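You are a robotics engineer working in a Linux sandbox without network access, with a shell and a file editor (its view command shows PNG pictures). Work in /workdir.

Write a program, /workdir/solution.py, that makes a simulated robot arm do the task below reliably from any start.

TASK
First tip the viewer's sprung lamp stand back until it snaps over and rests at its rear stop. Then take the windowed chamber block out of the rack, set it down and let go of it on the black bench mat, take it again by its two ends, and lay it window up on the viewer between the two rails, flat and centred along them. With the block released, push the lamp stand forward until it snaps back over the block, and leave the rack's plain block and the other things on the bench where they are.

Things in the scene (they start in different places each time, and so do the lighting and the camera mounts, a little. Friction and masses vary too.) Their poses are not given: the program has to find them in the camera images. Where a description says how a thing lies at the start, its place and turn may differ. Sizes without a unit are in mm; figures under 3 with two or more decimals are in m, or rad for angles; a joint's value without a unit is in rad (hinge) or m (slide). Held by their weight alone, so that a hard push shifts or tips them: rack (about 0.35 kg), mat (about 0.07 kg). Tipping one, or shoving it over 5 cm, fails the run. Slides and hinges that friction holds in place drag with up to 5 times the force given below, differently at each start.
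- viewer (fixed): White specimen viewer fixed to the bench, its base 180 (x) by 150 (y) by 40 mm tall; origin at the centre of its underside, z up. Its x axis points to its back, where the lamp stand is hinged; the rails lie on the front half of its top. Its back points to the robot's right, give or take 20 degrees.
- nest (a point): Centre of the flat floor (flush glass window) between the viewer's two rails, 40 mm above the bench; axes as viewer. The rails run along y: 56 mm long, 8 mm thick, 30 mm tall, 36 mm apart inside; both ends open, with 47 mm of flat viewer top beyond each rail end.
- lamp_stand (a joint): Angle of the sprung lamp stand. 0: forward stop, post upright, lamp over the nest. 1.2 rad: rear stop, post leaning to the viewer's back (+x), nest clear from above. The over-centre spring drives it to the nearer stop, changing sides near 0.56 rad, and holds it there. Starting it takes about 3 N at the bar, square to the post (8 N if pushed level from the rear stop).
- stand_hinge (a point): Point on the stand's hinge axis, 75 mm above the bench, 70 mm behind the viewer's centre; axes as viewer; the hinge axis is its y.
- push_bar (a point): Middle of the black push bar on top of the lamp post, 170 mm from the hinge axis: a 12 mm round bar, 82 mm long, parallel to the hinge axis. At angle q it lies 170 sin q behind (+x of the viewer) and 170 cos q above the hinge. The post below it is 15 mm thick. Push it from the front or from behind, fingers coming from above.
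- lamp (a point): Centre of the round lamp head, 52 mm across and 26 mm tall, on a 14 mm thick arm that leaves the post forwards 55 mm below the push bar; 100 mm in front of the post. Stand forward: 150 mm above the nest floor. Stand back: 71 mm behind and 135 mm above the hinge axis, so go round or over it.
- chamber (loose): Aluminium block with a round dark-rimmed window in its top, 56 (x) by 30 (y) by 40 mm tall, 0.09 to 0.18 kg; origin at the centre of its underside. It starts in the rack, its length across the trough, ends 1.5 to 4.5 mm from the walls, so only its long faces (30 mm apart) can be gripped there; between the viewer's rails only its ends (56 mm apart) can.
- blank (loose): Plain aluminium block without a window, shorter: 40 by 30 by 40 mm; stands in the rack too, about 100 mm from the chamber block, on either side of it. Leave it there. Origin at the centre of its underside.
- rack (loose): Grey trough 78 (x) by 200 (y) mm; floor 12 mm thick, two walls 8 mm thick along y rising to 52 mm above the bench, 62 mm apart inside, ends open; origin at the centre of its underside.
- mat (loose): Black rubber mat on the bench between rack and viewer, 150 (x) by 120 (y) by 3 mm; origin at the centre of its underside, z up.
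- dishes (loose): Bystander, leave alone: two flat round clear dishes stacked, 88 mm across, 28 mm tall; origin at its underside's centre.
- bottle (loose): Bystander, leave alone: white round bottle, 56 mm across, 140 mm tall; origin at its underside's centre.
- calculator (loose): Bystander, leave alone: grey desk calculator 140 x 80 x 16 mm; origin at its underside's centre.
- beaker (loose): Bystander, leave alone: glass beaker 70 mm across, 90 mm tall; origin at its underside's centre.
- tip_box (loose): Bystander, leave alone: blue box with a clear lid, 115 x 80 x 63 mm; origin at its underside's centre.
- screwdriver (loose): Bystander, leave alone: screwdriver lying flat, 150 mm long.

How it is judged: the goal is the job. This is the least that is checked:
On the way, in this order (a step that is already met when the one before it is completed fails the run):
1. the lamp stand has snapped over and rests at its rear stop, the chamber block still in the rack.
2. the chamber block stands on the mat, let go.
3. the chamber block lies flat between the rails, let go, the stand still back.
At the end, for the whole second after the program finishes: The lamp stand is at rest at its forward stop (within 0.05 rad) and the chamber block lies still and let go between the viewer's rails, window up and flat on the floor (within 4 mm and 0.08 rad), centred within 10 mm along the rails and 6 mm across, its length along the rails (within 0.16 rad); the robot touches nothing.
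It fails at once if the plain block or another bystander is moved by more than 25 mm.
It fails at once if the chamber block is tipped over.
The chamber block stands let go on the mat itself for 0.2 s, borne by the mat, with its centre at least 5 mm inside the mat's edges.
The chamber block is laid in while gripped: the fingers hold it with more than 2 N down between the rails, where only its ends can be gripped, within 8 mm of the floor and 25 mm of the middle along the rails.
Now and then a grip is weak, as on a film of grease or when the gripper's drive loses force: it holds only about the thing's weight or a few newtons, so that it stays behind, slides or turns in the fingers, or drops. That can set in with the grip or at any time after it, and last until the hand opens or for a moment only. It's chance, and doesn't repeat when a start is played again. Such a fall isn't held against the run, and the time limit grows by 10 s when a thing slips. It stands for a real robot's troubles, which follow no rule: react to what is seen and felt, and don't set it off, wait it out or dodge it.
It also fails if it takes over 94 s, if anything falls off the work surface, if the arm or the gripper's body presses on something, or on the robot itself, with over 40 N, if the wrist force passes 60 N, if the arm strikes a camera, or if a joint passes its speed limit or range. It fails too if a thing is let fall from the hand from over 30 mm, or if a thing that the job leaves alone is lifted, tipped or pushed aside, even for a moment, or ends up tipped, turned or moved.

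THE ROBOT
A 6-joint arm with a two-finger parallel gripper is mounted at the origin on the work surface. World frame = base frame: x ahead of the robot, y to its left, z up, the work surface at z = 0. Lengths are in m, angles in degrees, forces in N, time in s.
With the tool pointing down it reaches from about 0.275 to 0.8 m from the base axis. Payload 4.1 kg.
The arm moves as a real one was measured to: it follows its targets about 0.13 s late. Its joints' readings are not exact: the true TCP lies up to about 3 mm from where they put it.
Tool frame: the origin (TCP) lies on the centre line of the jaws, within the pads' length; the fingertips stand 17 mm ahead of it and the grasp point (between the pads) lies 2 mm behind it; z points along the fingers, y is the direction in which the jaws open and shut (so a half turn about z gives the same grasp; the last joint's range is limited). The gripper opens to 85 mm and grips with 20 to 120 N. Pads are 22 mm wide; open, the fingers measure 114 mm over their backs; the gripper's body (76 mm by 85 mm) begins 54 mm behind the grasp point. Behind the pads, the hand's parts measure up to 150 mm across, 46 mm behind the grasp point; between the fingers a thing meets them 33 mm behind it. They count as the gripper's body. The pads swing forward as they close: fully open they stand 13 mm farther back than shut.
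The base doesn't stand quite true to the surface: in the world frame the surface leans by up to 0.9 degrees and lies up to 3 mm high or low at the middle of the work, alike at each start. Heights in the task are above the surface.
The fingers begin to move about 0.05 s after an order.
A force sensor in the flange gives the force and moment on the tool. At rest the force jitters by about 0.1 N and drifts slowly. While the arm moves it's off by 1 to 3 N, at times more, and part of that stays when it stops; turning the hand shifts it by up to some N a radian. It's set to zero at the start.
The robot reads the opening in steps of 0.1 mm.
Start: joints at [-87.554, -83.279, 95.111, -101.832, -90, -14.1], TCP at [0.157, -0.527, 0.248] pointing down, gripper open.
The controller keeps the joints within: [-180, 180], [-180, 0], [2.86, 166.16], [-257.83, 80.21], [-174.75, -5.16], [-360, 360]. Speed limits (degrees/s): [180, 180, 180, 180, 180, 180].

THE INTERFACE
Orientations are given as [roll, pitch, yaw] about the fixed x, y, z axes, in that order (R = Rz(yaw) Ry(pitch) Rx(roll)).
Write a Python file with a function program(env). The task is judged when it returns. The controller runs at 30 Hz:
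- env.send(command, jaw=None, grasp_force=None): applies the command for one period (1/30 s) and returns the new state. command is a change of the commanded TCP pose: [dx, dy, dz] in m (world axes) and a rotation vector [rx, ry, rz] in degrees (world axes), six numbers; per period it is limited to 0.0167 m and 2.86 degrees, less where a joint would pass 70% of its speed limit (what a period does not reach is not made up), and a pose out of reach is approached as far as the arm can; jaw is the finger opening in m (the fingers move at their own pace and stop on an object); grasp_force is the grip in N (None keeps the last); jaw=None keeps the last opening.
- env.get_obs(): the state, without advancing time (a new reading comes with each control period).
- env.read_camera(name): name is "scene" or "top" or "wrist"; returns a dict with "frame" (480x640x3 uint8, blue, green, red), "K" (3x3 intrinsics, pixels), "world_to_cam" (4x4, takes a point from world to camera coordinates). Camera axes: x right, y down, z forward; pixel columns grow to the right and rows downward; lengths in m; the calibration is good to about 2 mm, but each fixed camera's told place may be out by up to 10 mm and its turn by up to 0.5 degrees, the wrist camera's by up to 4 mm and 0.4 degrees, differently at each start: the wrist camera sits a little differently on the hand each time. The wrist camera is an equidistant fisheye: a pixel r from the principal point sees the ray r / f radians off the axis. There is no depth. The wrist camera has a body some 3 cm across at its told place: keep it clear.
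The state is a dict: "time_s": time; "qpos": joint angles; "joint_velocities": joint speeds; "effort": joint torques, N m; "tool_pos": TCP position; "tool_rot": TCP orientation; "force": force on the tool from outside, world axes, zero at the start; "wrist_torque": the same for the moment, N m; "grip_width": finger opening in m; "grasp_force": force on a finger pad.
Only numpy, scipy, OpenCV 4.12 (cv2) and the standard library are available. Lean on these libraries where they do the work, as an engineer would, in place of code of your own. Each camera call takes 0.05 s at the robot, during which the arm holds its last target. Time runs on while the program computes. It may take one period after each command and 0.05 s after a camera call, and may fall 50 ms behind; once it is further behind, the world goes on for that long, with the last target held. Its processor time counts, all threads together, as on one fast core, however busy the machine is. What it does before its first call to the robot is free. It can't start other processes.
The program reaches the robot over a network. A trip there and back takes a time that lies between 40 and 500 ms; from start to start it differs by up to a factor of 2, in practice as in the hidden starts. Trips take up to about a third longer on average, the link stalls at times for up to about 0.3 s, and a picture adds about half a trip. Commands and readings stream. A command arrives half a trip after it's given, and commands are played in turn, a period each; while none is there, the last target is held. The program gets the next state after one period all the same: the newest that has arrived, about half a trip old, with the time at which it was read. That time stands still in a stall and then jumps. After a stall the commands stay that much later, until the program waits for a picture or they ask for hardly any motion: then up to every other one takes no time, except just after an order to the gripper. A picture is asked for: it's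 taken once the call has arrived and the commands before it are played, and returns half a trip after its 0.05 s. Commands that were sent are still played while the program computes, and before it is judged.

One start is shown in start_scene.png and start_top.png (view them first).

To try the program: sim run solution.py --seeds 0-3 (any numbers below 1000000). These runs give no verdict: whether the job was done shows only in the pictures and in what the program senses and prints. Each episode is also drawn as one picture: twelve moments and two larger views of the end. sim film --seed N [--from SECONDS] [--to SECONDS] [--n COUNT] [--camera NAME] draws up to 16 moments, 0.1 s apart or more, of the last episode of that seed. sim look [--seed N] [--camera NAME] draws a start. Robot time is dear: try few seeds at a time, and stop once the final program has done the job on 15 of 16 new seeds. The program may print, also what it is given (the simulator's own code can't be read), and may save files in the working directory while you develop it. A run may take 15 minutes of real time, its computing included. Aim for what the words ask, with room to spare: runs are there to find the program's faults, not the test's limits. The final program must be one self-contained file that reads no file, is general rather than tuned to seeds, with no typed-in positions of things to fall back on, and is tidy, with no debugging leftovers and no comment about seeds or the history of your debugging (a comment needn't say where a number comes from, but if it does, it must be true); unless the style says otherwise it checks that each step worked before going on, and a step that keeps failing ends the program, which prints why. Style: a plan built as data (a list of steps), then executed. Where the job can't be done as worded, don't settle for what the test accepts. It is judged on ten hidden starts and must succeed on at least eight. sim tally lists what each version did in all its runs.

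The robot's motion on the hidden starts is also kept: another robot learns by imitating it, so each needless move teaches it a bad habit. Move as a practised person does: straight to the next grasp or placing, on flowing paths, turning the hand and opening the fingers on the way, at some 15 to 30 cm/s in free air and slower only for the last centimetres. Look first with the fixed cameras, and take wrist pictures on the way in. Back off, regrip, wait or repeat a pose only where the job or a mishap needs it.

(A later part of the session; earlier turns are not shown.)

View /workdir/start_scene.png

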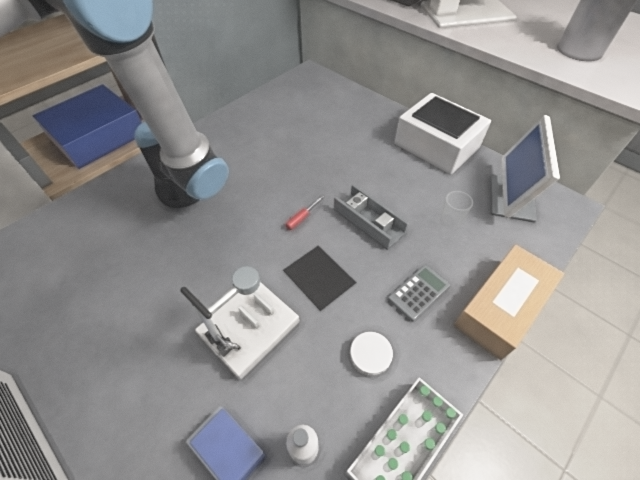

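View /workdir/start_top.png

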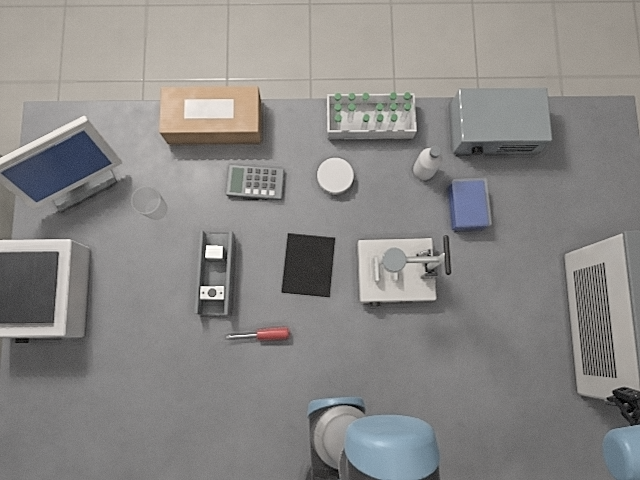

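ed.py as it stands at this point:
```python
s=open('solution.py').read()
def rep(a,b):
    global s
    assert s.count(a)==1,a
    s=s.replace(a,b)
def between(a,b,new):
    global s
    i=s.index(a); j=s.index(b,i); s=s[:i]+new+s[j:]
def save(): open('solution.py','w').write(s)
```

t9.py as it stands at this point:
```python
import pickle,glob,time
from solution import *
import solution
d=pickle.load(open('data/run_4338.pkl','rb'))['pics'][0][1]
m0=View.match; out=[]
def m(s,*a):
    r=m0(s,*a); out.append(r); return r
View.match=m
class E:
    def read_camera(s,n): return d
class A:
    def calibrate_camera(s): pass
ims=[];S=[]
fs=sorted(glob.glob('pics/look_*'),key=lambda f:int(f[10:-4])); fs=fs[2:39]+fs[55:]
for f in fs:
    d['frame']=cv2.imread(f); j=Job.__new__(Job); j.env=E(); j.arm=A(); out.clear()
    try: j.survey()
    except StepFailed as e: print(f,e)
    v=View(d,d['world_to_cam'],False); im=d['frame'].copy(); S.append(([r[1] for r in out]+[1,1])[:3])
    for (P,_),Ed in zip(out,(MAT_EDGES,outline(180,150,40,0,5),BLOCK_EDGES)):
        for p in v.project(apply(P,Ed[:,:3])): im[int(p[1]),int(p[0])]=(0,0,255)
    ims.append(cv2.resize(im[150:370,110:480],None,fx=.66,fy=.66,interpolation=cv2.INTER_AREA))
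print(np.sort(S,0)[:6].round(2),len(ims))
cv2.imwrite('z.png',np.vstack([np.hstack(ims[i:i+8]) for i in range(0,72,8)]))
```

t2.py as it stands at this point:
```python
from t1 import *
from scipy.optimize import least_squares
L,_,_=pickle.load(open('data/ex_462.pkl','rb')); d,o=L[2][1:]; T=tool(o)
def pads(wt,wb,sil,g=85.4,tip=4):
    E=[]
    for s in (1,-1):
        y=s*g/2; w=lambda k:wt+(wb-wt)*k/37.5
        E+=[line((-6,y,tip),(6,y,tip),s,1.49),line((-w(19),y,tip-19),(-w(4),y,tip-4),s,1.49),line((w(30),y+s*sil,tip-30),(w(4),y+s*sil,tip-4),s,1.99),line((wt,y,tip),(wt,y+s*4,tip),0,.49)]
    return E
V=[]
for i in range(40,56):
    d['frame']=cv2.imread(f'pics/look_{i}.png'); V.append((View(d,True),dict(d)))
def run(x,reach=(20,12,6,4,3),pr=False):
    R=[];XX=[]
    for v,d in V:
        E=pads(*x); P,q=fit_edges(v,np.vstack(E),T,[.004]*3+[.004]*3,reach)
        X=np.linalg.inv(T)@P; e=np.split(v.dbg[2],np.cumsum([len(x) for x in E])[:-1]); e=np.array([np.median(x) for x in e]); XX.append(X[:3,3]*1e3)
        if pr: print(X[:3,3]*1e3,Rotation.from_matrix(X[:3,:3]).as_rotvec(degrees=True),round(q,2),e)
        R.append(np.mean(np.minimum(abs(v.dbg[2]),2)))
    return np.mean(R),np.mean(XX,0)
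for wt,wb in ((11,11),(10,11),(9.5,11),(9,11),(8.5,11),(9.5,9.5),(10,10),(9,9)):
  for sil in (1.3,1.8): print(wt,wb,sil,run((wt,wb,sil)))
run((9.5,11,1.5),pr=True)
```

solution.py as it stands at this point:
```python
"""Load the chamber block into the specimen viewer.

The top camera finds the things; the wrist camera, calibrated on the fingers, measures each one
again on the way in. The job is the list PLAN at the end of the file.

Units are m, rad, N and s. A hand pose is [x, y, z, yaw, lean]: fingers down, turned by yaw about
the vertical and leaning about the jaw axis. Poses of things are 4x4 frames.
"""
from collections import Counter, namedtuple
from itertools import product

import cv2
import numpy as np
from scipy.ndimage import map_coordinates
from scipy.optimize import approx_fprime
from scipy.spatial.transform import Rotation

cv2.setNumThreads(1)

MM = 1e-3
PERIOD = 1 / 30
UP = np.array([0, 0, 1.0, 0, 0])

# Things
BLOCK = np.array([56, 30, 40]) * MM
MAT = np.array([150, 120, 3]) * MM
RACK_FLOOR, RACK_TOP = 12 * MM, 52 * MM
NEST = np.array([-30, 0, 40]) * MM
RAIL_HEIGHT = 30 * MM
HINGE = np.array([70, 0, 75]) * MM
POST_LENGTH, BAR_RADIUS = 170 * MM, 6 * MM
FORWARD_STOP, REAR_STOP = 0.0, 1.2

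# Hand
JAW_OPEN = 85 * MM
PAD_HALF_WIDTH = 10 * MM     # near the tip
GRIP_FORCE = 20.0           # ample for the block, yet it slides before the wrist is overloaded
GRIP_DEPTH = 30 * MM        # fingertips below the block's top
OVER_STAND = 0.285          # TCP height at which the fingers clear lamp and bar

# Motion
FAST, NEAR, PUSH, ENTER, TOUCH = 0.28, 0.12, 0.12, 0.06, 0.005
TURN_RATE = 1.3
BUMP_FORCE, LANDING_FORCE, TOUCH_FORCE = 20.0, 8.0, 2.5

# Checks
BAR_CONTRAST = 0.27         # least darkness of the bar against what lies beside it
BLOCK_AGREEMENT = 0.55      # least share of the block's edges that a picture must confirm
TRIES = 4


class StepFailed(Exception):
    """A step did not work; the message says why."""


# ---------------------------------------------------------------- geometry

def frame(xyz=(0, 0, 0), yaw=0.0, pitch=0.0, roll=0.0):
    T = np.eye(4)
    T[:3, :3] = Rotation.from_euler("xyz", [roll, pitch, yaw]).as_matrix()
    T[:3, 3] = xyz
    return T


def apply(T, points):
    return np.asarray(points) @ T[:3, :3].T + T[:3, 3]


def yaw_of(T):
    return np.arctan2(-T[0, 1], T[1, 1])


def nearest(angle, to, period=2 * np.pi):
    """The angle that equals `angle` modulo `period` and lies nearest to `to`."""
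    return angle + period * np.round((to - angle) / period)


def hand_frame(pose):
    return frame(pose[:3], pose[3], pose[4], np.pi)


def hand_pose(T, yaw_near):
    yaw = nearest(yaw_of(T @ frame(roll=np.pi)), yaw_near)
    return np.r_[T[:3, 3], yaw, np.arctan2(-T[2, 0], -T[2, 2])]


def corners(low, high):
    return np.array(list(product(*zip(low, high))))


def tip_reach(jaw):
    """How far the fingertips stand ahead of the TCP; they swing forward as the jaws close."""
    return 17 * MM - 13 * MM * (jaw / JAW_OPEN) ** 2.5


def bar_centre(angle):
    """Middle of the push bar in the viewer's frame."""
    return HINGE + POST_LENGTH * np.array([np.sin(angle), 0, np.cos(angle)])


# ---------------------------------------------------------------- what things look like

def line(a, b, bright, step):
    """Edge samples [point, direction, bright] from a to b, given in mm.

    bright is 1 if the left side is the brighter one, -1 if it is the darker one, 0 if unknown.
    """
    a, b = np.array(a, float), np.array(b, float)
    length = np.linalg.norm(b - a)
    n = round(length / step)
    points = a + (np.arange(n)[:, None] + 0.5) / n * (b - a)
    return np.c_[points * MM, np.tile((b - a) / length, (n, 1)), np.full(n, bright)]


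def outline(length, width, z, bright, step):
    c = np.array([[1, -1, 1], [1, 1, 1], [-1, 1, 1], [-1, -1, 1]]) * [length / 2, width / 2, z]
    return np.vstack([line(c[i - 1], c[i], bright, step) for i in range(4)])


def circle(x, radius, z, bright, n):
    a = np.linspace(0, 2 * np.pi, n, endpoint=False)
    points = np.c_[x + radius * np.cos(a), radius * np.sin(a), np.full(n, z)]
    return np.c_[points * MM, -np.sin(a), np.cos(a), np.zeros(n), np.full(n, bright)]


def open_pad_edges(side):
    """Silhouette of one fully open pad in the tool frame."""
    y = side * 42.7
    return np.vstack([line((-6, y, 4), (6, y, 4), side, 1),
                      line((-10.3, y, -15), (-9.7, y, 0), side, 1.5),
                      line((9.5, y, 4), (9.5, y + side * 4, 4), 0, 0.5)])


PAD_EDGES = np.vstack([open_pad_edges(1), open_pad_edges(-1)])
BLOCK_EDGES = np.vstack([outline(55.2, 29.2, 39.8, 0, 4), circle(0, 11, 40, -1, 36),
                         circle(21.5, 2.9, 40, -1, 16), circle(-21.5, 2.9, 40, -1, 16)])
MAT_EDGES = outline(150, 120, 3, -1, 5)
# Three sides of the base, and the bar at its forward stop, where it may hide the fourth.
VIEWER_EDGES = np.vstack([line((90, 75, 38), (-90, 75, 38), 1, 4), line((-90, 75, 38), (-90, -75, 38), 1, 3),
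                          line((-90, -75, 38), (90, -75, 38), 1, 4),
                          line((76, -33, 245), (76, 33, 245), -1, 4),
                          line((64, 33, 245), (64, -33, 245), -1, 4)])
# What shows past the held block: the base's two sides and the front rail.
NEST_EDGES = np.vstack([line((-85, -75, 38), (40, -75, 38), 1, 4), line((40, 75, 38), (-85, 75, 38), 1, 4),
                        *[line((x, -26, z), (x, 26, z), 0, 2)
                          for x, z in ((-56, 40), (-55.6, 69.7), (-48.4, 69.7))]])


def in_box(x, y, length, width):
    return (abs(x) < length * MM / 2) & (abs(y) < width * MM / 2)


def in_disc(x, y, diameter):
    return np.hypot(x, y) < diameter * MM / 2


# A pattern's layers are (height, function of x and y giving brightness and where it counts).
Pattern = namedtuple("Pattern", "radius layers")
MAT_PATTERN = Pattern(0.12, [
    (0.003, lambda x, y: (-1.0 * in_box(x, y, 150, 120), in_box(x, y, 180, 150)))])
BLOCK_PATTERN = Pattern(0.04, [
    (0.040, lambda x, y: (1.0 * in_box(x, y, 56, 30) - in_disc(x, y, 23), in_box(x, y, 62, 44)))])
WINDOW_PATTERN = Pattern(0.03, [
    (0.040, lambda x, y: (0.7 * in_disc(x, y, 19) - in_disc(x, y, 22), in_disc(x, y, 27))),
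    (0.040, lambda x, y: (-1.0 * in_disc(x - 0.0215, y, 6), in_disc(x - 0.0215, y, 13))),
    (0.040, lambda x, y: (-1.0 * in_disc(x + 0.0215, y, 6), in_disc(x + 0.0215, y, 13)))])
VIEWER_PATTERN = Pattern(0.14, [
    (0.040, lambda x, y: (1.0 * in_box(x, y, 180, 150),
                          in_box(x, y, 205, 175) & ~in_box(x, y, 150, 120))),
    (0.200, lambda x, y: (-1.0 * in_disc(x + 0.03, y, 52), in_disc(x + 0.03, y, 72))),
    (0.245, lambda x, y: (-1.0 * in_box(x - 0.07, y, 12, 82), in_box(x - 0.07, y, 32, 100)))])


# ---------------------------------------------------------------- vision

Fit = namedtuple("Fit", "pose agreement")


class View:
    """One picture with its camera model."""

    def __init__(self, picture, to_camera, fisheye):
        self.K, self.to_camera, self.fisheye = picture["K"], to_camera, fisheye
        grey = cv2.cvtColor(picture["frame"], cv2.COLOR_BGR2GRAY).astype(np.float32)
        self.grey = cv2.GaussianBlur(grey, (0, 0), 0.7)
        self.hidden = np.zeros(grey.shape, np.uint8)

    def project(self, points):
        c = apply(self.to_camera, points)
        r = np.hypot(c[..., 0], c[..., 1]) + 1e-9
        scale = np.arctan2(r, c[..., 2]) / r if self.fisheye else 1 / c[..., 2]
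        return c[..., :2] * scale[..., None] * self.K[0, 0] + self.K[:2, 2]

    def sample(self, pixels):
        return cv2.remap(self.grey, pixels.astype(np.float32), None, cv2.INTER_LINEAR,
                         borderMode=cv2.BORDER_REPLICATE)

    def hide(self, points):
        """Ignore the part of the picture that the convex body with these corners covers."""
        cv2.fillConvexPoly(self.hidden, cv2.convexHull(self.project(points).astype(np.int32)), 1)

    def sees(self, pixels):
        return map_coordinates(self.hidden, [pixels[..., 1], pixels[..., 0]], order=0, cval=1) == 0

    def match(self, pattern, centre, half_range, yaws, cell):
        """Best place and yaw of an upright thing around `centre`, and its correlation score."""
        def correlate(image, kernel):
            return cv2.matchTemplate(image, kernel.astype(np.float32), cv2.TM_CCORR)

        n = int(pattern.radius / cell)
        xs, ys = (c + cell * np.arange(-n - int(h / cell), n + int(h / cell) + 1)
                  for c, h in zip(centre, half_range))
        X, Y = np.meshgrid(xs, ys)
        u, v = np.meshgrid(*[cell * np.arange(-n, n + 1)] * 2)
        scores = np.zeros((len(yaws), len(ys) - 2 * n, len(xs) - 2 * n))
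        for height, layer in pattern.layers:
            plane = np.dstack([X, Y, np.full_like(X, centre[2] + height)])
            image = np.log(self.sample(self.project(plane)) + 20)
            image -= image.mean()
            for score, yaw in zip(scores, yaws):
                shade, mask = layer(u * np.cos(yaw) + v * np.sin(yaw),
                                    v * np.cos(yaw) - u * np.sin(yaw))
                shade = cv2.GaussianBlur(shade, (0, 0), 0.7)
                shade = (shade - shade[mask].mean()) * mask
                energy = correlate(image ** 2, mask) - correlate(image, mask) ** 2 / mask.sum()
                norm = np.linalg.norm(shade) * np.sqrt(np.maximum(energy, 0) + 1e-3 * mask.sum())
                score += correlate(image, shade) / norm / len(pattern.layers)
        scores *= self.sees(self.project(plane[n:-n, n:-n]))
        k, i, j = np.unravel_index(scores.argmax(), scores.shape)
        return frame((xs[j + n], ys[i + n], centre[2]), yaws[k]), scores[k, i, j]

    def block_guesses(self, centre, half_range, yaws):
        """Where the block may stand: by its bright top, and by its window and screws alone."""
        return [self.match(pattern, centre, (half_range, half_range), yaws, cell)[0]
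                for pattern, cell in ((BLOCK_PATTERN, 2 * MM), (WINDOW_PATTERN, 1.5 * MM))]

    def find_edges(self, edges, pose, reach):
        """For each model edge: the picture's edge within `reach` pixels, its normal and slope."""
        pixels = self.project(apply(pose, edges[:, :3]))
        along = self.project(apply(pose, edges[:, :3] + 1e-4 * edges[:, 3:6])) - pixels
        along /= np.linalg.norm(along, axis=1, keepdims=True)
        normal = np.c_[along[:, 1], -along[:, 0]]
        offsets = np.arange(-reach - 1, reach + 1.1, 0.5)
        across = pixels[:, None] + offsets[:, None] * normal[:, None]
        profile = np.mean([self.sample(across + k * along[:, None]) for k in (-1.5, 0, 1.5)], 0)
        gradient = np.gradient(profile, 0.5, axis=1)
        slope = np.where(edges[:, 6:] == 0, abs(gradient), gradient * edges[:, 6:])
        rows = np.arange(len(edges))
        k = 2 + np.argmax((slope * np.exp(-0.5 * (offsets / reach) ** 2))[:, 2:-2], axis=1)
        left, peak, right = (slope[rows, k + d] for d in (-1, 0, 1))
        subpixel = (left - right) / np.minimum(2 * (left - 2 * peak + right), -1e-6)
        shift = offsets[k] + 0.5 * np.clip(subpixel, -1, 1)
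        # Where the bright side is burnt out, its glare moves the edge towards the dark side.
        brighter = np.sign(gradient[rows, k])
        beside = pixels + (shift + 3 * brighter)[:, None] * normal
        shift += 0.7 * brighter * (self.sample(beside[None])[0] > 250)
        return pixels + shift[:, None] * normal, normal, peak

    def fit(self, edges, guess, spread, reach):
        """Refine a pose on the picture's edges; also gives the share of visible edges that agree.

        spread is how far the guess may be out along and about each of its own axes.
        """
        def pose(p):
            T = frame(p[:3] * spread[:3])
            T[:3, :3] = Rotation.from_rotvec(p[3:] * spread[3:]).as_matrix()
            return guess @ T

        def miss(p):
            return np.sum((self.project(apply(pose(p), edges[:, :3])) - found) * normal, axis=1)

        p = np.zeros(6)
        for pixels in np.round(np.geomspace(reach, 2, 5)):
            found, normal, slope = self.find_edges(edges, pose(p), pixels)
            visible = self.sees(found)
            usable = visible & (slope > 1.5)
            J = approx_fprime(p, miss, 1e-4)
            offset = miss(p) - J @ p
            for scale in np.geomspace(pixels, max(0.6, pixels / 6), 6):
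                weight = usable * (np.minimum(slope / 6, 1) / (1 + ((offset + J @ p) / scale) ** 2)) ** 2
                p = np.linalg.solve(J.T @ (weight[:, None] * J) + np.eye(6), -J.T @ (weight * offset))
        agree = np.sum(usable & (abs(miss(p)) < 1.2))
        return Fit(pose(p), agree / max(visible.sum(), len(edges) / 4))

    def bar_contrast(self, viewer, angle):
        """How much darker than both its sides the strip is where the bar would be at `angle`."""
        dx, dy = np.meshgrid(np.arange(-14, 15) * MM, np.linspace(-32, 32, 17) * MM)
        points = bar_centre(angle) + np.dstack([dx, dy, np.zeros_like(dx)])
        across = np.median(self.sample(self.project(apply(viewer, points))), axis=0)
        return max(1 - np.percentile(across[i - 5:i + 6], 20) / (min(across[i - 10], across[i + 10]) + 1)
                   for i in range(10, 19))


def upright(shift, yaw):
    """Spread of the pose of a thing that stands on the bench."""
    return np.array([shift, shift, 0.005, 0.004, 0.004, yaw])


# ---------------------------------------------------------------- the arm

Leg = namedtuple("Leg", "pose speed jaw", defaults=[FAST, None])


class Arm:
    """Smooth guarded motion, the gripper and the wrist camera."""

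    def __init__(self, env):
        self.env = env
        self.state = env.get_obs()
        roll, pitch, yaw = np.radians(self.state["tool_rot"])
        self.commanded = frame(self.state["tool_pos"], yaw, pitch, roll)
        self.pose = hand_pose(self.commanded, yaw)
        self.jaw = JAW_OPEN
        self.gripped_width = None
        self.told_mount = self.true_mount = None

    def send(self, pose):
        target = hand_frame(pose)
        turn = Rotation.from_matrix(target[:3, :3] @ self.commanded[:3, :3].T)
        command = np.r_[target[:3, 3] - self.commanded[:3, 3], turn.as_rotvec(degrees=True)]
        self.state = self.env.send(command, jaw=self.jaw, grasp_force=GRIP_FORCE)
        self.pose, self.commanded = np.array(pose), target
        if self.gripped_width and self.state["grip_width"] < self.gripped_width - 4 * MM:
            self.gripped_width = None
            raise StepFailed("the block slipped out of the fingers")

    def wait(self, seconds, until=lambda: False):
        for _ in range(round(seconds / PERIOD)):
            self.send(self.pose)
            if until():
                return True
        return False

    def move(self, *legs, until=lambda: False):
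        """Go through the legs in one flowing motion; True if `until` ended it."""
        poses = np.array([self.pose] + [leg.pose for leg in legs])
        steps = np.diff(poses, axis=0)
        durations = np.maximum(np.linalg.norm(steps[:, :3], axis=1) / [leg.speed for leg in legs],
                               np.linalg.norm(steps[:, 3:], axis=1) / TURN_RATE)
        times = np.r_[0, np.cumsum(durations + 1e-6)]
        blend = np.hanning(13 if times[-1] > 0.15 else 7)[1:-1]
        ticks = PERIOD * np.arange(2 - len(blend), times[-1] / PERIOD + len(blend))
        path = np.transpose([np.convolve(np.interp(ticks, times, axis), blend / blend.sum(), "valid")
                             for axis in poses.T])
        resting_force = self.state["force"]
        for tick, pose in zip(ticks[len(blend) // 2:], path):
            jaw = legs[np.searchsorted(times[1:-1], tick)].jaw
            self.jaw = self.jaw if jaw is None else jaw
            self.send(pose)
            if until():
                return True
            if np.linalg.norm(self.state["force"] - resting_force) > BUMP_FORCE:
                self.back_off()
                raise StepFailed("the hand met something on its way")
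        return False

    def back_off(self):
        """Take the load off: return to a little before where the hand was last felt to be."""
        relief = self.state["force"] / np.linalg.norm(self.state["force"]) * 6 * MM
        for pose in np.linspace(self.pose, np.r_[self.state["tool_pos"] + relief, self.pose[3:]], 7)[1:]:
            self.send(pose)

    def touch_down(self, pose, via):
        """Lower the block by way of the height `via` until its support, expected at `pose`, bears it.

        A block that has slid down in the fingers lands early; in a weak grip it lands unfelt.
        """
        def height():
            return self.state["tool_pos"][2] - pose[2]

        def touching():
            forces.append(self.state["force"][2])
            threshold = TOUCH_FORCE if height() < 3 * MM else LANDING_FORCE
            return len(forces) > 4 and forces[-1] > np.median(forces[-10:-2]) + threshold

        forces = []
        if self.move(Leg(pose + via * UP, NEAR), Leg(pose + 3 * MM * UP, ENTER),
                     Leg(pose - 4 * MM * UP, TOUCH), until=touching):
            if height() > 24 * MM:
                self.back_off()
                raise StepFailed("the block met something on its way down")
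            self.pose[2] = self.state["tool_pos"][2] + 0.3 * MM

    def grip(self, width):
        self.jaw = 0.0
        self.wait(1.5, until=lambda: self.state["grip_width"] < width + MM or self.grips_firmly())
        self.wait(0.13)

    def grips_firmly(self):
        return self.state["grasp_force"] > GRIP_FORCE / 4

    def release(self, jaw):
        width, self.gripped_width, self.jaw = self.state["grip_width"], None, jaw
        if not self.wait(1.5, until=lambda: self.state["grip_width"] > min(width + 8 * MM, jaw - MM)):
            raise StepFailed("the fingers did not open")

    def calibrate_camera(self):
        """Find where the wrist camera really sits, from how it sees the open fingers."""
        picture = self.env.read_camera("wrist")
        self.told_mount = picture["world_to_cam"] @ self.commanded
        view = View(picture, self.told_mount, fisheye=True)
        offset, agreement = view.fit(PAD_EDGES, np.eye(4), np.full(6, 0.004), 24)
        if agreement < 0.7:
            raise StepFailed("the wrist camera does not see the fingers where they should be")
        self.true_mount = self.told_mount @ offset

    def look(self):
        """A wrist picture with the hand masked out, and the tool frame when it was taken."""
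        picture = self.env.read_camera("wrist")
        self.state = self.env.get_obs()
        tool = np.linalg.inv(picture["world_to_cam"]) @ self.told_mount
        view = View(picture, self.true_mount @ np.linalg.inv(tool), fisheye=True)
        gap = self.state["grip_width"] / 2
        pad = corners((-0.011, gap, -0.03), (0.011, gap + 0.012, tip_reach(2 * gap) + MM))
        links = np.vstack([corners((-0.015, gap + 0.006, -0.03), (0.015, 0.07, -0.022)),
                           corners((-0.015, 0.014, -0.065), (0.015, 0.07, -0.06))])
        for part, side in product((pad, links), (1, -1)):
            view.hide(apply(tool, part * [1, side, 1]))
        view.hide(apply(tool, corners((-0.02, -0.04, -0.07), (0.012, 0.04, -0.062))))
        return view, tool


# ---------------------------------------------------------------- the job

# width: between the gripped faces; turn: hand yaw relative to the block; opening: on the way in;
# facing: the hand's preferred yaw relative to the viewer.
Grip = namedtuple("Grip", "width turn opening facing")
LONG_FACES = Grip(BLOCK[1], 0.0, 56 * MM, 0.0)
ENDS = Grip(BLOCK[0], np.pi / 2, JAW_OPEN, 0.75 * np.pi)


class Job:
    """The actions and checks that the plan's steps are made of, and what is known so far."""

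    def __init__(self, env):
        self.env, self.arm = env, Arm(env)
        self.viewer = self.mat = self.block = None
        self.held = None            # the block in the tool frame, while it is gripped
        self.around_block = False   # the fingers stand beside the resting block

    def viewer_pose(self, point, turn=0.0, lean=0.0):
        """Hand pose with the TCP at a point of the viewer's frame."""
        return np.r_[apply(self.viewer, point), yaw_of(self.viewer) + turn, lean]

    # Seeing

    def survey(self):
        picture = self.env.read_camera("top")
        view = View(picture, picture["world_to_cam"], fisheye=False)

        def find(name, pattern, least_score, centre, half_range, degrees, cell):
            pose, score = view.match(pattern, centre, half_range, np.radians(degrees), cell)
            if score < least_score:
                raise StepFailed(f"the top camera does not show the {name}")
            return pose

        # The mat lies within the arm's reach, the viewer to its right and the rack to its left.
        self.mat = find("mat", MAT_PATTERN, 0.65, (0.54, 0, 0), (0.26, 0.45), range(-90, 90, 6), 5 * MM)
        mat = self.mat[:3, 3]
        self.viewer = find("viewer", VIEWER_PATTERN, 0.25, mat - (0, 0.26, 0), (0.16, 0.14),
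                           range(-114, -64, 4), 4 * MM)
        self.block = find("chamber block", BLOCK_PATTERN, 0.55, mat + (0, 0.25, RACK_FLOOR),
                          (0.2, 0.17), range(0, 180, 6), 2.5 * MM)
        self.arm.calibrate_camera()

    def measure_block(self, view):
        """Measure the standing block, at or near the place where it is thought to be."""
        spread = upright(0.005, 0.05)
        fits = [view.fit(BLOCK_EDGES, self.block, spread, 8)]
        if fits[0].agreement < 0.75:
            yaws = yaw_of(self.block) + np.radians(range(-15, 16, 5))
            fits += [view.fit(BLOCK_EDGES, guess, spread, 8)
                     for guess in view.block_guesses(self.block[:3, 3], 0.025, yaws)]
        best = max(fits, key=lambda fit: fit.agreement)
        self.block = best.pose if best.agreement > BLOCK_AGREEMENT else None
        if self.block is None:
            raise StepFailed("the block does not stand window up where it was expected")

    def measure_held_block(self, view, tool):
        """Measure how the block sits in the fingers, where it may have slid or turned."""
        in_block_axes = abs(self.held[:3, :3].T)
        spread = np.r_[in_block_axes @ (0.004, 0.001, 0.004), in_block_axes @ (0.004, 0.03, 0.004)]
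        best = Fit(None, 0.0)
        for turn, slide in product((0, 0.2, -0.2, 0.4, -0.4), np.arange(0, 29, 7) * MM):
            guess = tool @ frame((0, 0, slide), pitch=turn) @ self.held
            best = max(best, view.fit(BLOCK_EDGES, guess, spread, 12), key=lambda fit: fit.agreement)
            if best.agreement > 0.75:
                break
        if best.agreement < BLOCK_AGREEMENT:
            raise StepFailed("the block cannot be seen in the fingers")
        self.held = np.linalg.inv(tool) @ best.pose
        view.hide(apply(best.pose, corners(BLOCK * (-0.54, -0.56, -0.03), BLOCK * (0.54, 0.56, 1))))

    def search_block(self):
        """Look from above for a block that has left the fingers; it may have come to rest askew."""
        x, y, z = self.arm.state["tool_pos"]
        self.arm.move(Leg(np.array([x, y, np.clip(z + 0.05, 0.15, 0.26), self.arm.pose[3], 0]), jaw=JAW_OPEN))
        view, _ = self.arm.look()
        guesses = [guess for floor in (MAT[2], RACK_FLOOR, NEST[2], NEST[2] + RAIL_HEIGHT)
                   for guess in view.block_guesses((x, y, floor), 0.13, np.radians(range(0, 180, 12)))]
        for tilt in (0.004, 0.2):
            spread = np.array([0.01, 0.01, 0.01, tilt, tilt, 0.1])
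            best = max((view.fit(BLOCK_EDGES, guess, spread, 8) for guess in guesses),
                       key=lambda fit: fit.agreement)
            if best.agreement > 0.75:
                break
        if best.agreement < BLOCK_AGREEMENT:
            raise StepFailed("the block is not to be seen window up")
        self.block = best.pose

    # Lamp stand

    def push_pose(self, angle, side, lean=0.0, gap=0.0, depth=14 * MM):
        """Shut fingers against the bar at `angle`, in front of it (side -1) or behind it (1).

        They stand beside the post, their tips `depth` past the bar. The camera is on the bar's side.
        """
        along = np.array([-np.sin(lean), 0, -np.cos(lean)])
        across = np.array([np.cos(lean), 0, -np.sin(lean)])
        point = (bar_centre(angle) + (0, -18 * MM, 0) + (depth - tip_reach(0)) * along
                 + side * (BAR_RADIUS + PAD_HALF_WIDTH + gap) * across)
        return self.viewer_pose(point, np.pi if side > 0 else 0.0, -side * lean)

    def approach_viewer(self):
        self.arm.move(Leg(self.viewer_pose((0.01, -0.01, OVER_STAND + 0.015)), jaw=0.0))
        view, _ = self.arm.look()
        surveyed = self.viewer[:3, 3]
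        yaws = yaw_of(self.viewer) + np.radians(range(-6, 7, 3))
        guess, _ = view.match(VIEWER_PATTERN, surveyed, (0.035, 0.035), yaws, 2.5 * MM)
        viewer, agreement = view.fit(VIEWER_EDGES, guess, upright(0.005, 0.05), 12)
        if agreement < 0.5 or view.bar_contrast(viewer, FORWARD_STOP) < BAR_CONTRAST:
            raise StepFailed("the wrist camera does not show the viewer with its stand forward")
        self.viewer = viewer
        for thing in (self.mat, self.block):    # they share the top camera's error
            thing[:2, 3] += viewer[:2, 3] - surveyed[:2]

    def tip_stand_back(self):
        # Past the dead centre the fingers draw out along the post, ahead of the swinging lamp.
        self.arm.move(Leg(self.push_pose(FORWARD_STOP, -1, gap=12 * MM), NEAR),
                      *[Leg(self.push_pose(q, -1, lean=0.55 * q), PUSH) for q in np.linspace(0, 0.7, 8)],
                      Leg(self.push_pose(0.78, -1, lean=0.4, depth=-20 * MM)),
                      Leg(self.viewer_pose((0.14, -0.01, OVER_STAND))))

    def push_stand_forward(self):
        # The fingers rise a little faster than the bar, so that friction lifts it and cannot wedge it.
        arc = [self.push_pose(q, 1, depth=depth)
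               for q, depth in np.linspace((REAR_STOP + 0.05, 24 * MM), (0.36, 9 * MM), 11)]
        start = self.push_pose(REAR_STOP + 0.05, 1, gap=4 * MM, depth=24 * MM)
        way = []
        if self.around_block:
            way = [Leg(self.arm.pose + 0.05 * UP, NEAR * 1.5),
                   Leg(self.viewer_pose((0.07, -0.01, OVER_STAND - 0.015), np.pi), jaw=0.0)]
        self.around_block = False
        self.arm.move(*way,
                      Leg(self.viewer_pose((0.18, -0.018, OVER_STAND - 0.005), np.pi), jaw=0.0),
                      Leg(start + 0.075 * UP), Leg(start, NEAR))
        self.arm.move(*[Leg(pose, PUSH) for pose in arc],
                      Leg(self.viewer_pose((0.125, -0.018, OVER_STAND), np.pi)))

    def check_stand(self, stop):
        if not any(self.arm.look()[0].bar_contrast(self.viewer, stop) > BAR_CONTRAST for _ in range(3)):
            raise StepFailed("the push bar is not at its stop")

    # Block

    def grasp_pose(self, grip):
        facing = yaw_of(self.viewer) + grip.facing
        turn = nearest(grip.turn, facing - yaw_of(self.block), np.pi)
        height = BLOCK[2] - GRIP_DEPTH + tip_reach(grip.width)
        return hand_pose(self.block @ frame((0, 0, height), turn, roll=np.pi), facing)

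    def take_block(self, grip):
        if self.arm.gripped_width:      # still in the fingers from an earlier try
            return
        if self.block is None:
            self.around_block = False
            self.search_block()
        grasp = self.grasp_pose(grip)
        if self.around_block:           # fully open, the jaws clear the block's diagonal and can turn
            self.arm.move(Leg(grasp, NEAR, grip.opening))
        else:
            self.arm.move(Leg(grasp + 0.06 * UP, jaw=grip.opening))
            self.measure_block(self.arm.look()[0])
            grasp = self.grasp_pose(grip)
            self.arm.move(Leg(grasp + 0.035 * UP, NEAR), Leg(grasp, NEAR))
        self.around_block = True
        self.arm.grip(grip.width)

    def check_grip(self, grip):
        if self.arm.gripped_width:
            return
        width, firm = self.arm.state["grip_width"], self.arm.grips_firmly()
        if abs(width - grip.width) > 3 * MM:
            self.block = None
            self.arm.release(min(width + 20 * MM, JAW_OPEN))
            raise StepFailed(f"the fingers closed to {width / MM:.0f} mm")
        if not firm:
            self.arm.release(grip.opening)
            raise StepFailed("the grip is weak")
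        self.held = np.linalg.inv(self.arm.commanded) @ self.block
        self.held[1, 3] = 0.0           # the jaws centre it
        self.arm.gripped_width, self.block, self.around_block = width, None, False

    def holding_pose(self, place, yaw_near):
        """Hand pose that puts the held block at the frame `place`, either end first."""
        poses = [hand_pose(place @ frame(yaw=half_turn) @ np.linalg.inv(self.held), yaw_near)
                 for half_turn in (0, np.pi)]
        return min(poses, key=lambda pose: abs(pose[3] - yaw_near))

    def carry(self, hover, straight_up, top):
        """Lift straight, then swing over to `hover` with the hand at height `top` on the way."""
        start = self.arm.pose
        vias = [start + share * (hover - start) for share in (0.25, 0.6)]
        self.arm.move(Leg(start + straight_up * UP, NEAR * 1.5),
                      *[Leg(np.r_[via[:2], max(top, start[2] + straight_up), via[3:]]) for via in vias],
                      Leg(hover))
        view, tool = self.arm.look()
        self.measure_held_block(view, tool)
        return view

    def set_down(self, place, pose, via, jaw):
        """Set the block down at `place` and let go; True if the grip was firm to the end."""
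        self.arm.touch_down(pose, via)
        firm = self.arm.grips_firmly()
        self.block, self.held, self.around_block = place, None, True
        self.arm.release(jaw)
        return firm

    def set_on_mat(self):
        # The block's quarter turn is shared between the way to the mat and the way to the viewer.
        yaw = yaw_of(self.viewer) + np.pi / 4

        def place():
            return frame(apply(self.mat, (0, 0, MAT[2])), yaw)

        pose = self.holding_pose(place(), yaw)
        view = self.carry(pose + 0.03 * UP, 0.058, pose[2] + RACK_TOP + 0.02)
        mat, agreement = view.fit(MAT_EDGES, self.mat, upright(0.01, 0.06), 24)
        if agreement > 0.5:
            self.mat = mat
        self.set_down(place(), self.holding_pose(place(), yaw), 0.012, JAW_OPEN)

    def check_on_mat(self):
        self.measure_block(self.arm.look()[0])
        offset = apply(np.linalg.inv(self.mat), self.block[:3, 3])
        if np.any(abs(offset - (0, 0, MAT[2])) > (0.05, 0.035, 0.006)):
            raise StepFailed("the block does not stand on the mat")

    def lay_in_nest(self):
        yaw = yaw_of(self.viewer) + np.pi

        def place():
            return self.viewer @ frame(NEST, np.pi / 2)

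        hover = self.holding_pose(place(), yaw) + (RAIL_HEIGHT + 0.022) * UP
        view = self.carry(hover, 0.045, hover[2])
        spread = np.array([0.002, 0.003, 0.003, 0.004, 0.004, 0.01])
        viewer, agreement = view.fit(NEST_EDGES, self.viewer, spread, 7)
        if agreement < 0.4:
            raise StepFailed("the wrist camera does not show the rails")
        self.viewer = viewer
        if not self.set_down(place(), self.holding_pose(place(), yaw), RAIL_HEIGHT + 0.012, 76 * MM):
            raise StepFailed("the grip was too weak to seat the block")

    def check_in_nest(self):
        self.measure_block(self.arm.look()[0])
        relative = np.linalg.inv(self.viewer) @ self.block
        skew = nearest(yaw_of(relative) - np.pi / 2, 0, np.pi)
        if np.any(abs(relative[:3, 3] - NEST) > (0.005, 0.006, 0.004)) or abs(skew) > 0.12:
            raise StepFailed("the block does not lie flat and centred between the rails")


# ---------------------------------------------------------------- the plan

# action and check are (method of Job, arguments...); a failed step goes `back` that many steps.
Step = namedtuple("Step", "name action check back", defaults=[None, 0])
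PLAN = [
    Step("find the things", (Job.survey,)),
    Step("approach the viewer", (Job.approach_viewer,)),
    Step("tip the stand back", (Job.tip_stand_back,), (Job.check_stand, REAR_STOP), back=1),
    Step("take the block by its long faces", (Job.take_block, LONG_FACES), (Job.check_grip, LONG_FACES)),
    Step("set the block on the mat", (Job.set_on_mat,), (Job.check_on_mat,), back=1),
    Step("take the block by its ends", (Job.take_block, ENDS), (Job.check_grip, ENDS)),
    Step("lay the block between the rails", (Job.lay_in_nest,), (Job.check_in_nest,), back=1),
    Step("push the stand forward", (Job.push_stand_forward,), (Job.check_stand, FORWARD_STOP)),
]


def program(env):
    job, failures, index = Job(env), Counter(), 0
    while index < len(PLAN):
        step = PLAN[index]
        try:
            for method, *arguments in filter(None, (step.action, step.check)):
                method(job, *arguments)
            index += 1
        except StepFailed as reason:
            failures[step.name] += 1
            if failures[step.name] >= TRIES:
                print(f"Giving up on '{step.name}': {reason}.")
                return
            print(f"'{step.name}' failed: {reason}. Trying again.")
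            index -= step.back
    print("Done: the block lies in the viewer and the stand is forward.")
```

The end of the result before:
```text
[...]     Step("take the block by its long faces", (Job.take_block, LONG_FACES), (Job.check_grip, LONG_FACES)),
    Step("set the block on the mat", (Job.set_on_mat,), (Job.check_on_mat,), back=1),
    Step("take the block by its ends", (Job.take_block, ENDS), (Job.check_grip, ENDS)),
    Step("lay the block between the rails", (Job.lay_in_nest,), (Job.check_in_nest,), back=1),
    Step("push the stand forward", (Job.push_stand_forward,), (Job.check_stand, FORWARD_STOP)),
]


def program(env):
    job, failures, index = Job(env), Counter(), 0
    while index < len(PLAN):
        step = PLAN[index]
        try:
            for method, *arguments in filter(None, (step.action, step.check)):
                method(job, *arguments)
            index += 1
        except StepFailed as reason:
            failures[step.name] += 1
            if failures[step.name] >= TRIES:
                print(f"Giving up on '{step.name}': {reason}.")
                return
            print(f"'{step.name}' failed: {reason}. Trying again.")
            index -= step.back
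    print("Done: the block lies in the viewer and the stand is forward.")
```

```bash
cd /workdir; python3 - <<'E'
from ed import *
rep("""self.state["grip_width"] < width + MM or self.grips_firmly())
        self.wait(0.13)""","""self.state["grip_width"] < width + MM or self.grips_firmly())
        self.wait(0.35, until=self.grips_firmly)
        self.wait(0.07)""")
rep("(0.005, 0.006, 0.004)","(0.005, 0.006, 0.006)")
rep("(0.05, 0.035, 0.006)","(0.05, 0.035, 0.008)")
rep("PAD_HALF_WIDTH = 10 * MM     #","PAD_HALF_WIDTH = 10 * MM    #")
rep("# Motion\n","# Motion: speeds, and the forces that end a move\n")
rep("""VIEWER_EDGES = np.vstack([line((90, 75, 38), (-90, 75, 38), 1, 4), line((-90, 75, 38), (-90, -75, 38), 1, 3),
""","""VIEWER_EDGES = np.vstack([line((90, 75, 38), (-90, 75, 38), 1, 4),
                          line((-90, 75, 38), (-90, -75, 38), 1, 3),
""")
rep("(-85, -75, 38), (40, -75, 38), 1, 4), line(","(-85, -75, 38), (40, -75, 38), 1, 4),\n                        line(")
rep("# A pattern's layers are (height, function of x and y giving brightness and where it counts).","# A pattern's layers are (height, function of x and y giving brightness and where it counts).\n# Shapes are sized in mm and placed in m.")
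save()
E
python3 - <<'E'
import pickle
from solution import *
L=pickle.load(open('data/run_4338.pkl','rb')); d=L['pics'][1][1]; told=L['ev'][0][-2]
for i in range(40,56):
    d['frame']=cv2.imread(f'pics/look_{i}.png'); P,q=View(d,told,True).fit(PAD_EDGES,np.eye(4),np.full(6,.004),24); print(np.round(P[:3,3]*1e3,1),round(q,2),end='; ')
E
echo; sim run solution.py --seeds 1000-1007 | tee f1.txt
```

```text
[-3.8  0.3 -1.2] 1.0; [-0.5 -0.1 -3.4] 1.0; [-0.1 -0.1  1.5] 1.0; [ 2.   0.8 -0. ] 1.0; [-0.9  1.  -4.6] 1.0; [-0.9 -1.3 -2.8] 1.0; [-1.7 -1.6 -2.6] 1.0; [-0.9  1.4 -2.6] 1.0; [-3.1 -2.7  0.1] 1.0; [-3.9  0.9 -0.7] 1.0; [ 0.4 -0.6 -3.9] 1.0; [-1.   1.8 -3.3] 1.0; [-2.6  0.7 -2.1] 1.0; [-0.2 -3.8 -3.9] 1.0; [-3.  -0.8 -3.5] 1.0; [ 1.5 -0.9 -4.1] 1.0; 
seed 1000: ran (24.72 s, 0.06 s of it while the program computed)
  peaks (forces smoothed over 0.04 s; joint_speed as a share of its limit): {'wrist_N': 27.67, 'joint_speed': 0.5}
  printed:
    Done: the block lies in the viewer and the stand is forward.
seed 1001: ran (27.25 s, 0.53 s of it while the program computed)
  peaks (forces smoothed over 0.04 s; joint_speed as a share of its limit): {'wrist_N': 10.99, 'joint_speed': 0.52}
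  printed:
    'set the block on the mat' failed: the block slipped out of the fingers. Trying again.
    Done: the block lies in the viewer and the stand is forward.
seed 1002: ran (23.32 s, 0.07 s of it while the program computed)
  peaks (forces smoothed over 0.04 s; joint_speed as a share of its limit): {'wrist_N': 21.91, 'joint_speed': 0.56}
  printed:
    Done: the block lies in the viewer and the stand is forward.
seed 1003: ran (25.08 s, 0.12 s of it while the program computed)
  peaks (forces smoothed over 0.04 s; joint_speed as a share of its limit): {'wrist_N': 4.7, 'joint_speed': 0.49}
  printed:
    Done: the block lies in the viewer and the stand is forward.
seed 1004: ran (24.57 s, 0.07 s of it while the program computed)
  peaks (forces smoothed over 0.04 s; joint_speed as a share of its limit): {'wrist_N': 21.11, 'joint_speed': 0.45}
  printed:
    Done: the block lies in the viewer and the stand is forward.
seed 1005: ran (24.35 s, 0.07 s of it while the program computed)
  peaks (forces smoothed over 0.04 s; joint_speed as a share of its limit): {'wrist_N': 32.69, 'joint_speed': 0.55}
  printed:
    Done: the block lies in the viewer and the stand is forward.
seed 1006: ran (25.03 s, 0.08 s of it while the program computed)
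  peaks (forces smoothed over 0.04 s; joint_speed as a share of its limit): {'wrist_N': 12.08, 'joint_speed': 0.5}
  printed:
    Done: the block lies in the viewer and the stand is forward.
seed 1007: ran (28.16 s, 0.53 s of it while the program computed)
  peaks (forces smoothed over 0.04 s; joint_speed as a share of its limit): {'wrist_N': 22.5, 'joint_speed': 0.57}
  printed:
    'lay the block between the rails' failed: the block slipped out of the fingers. Trying again.
    Done: the block lies in the viewer and the stand is forward.
seed 1000 drawn, picture: /workdir/pics/film_31_1000.png
seed 1001 drawn, picture: /workdir/pics/film_31_1001.png
seed 1002 drawn, picture: /workdir/pics/film_31_1002.png
seed 1003 drawn, picture: /workdir/pics/film_31_1003.png
seed 1004 drawn, picture: /workdir/pics/film_31_1004.png
seed 1005 drawn, picture: /workdir/pics/film_31_1005.png
seed 1006 drawn, picture: /workdir/pics/film_31_1006.png
seed 1007 drawn, picture: /workdir/pics/film_31_1007.png
8 run
```

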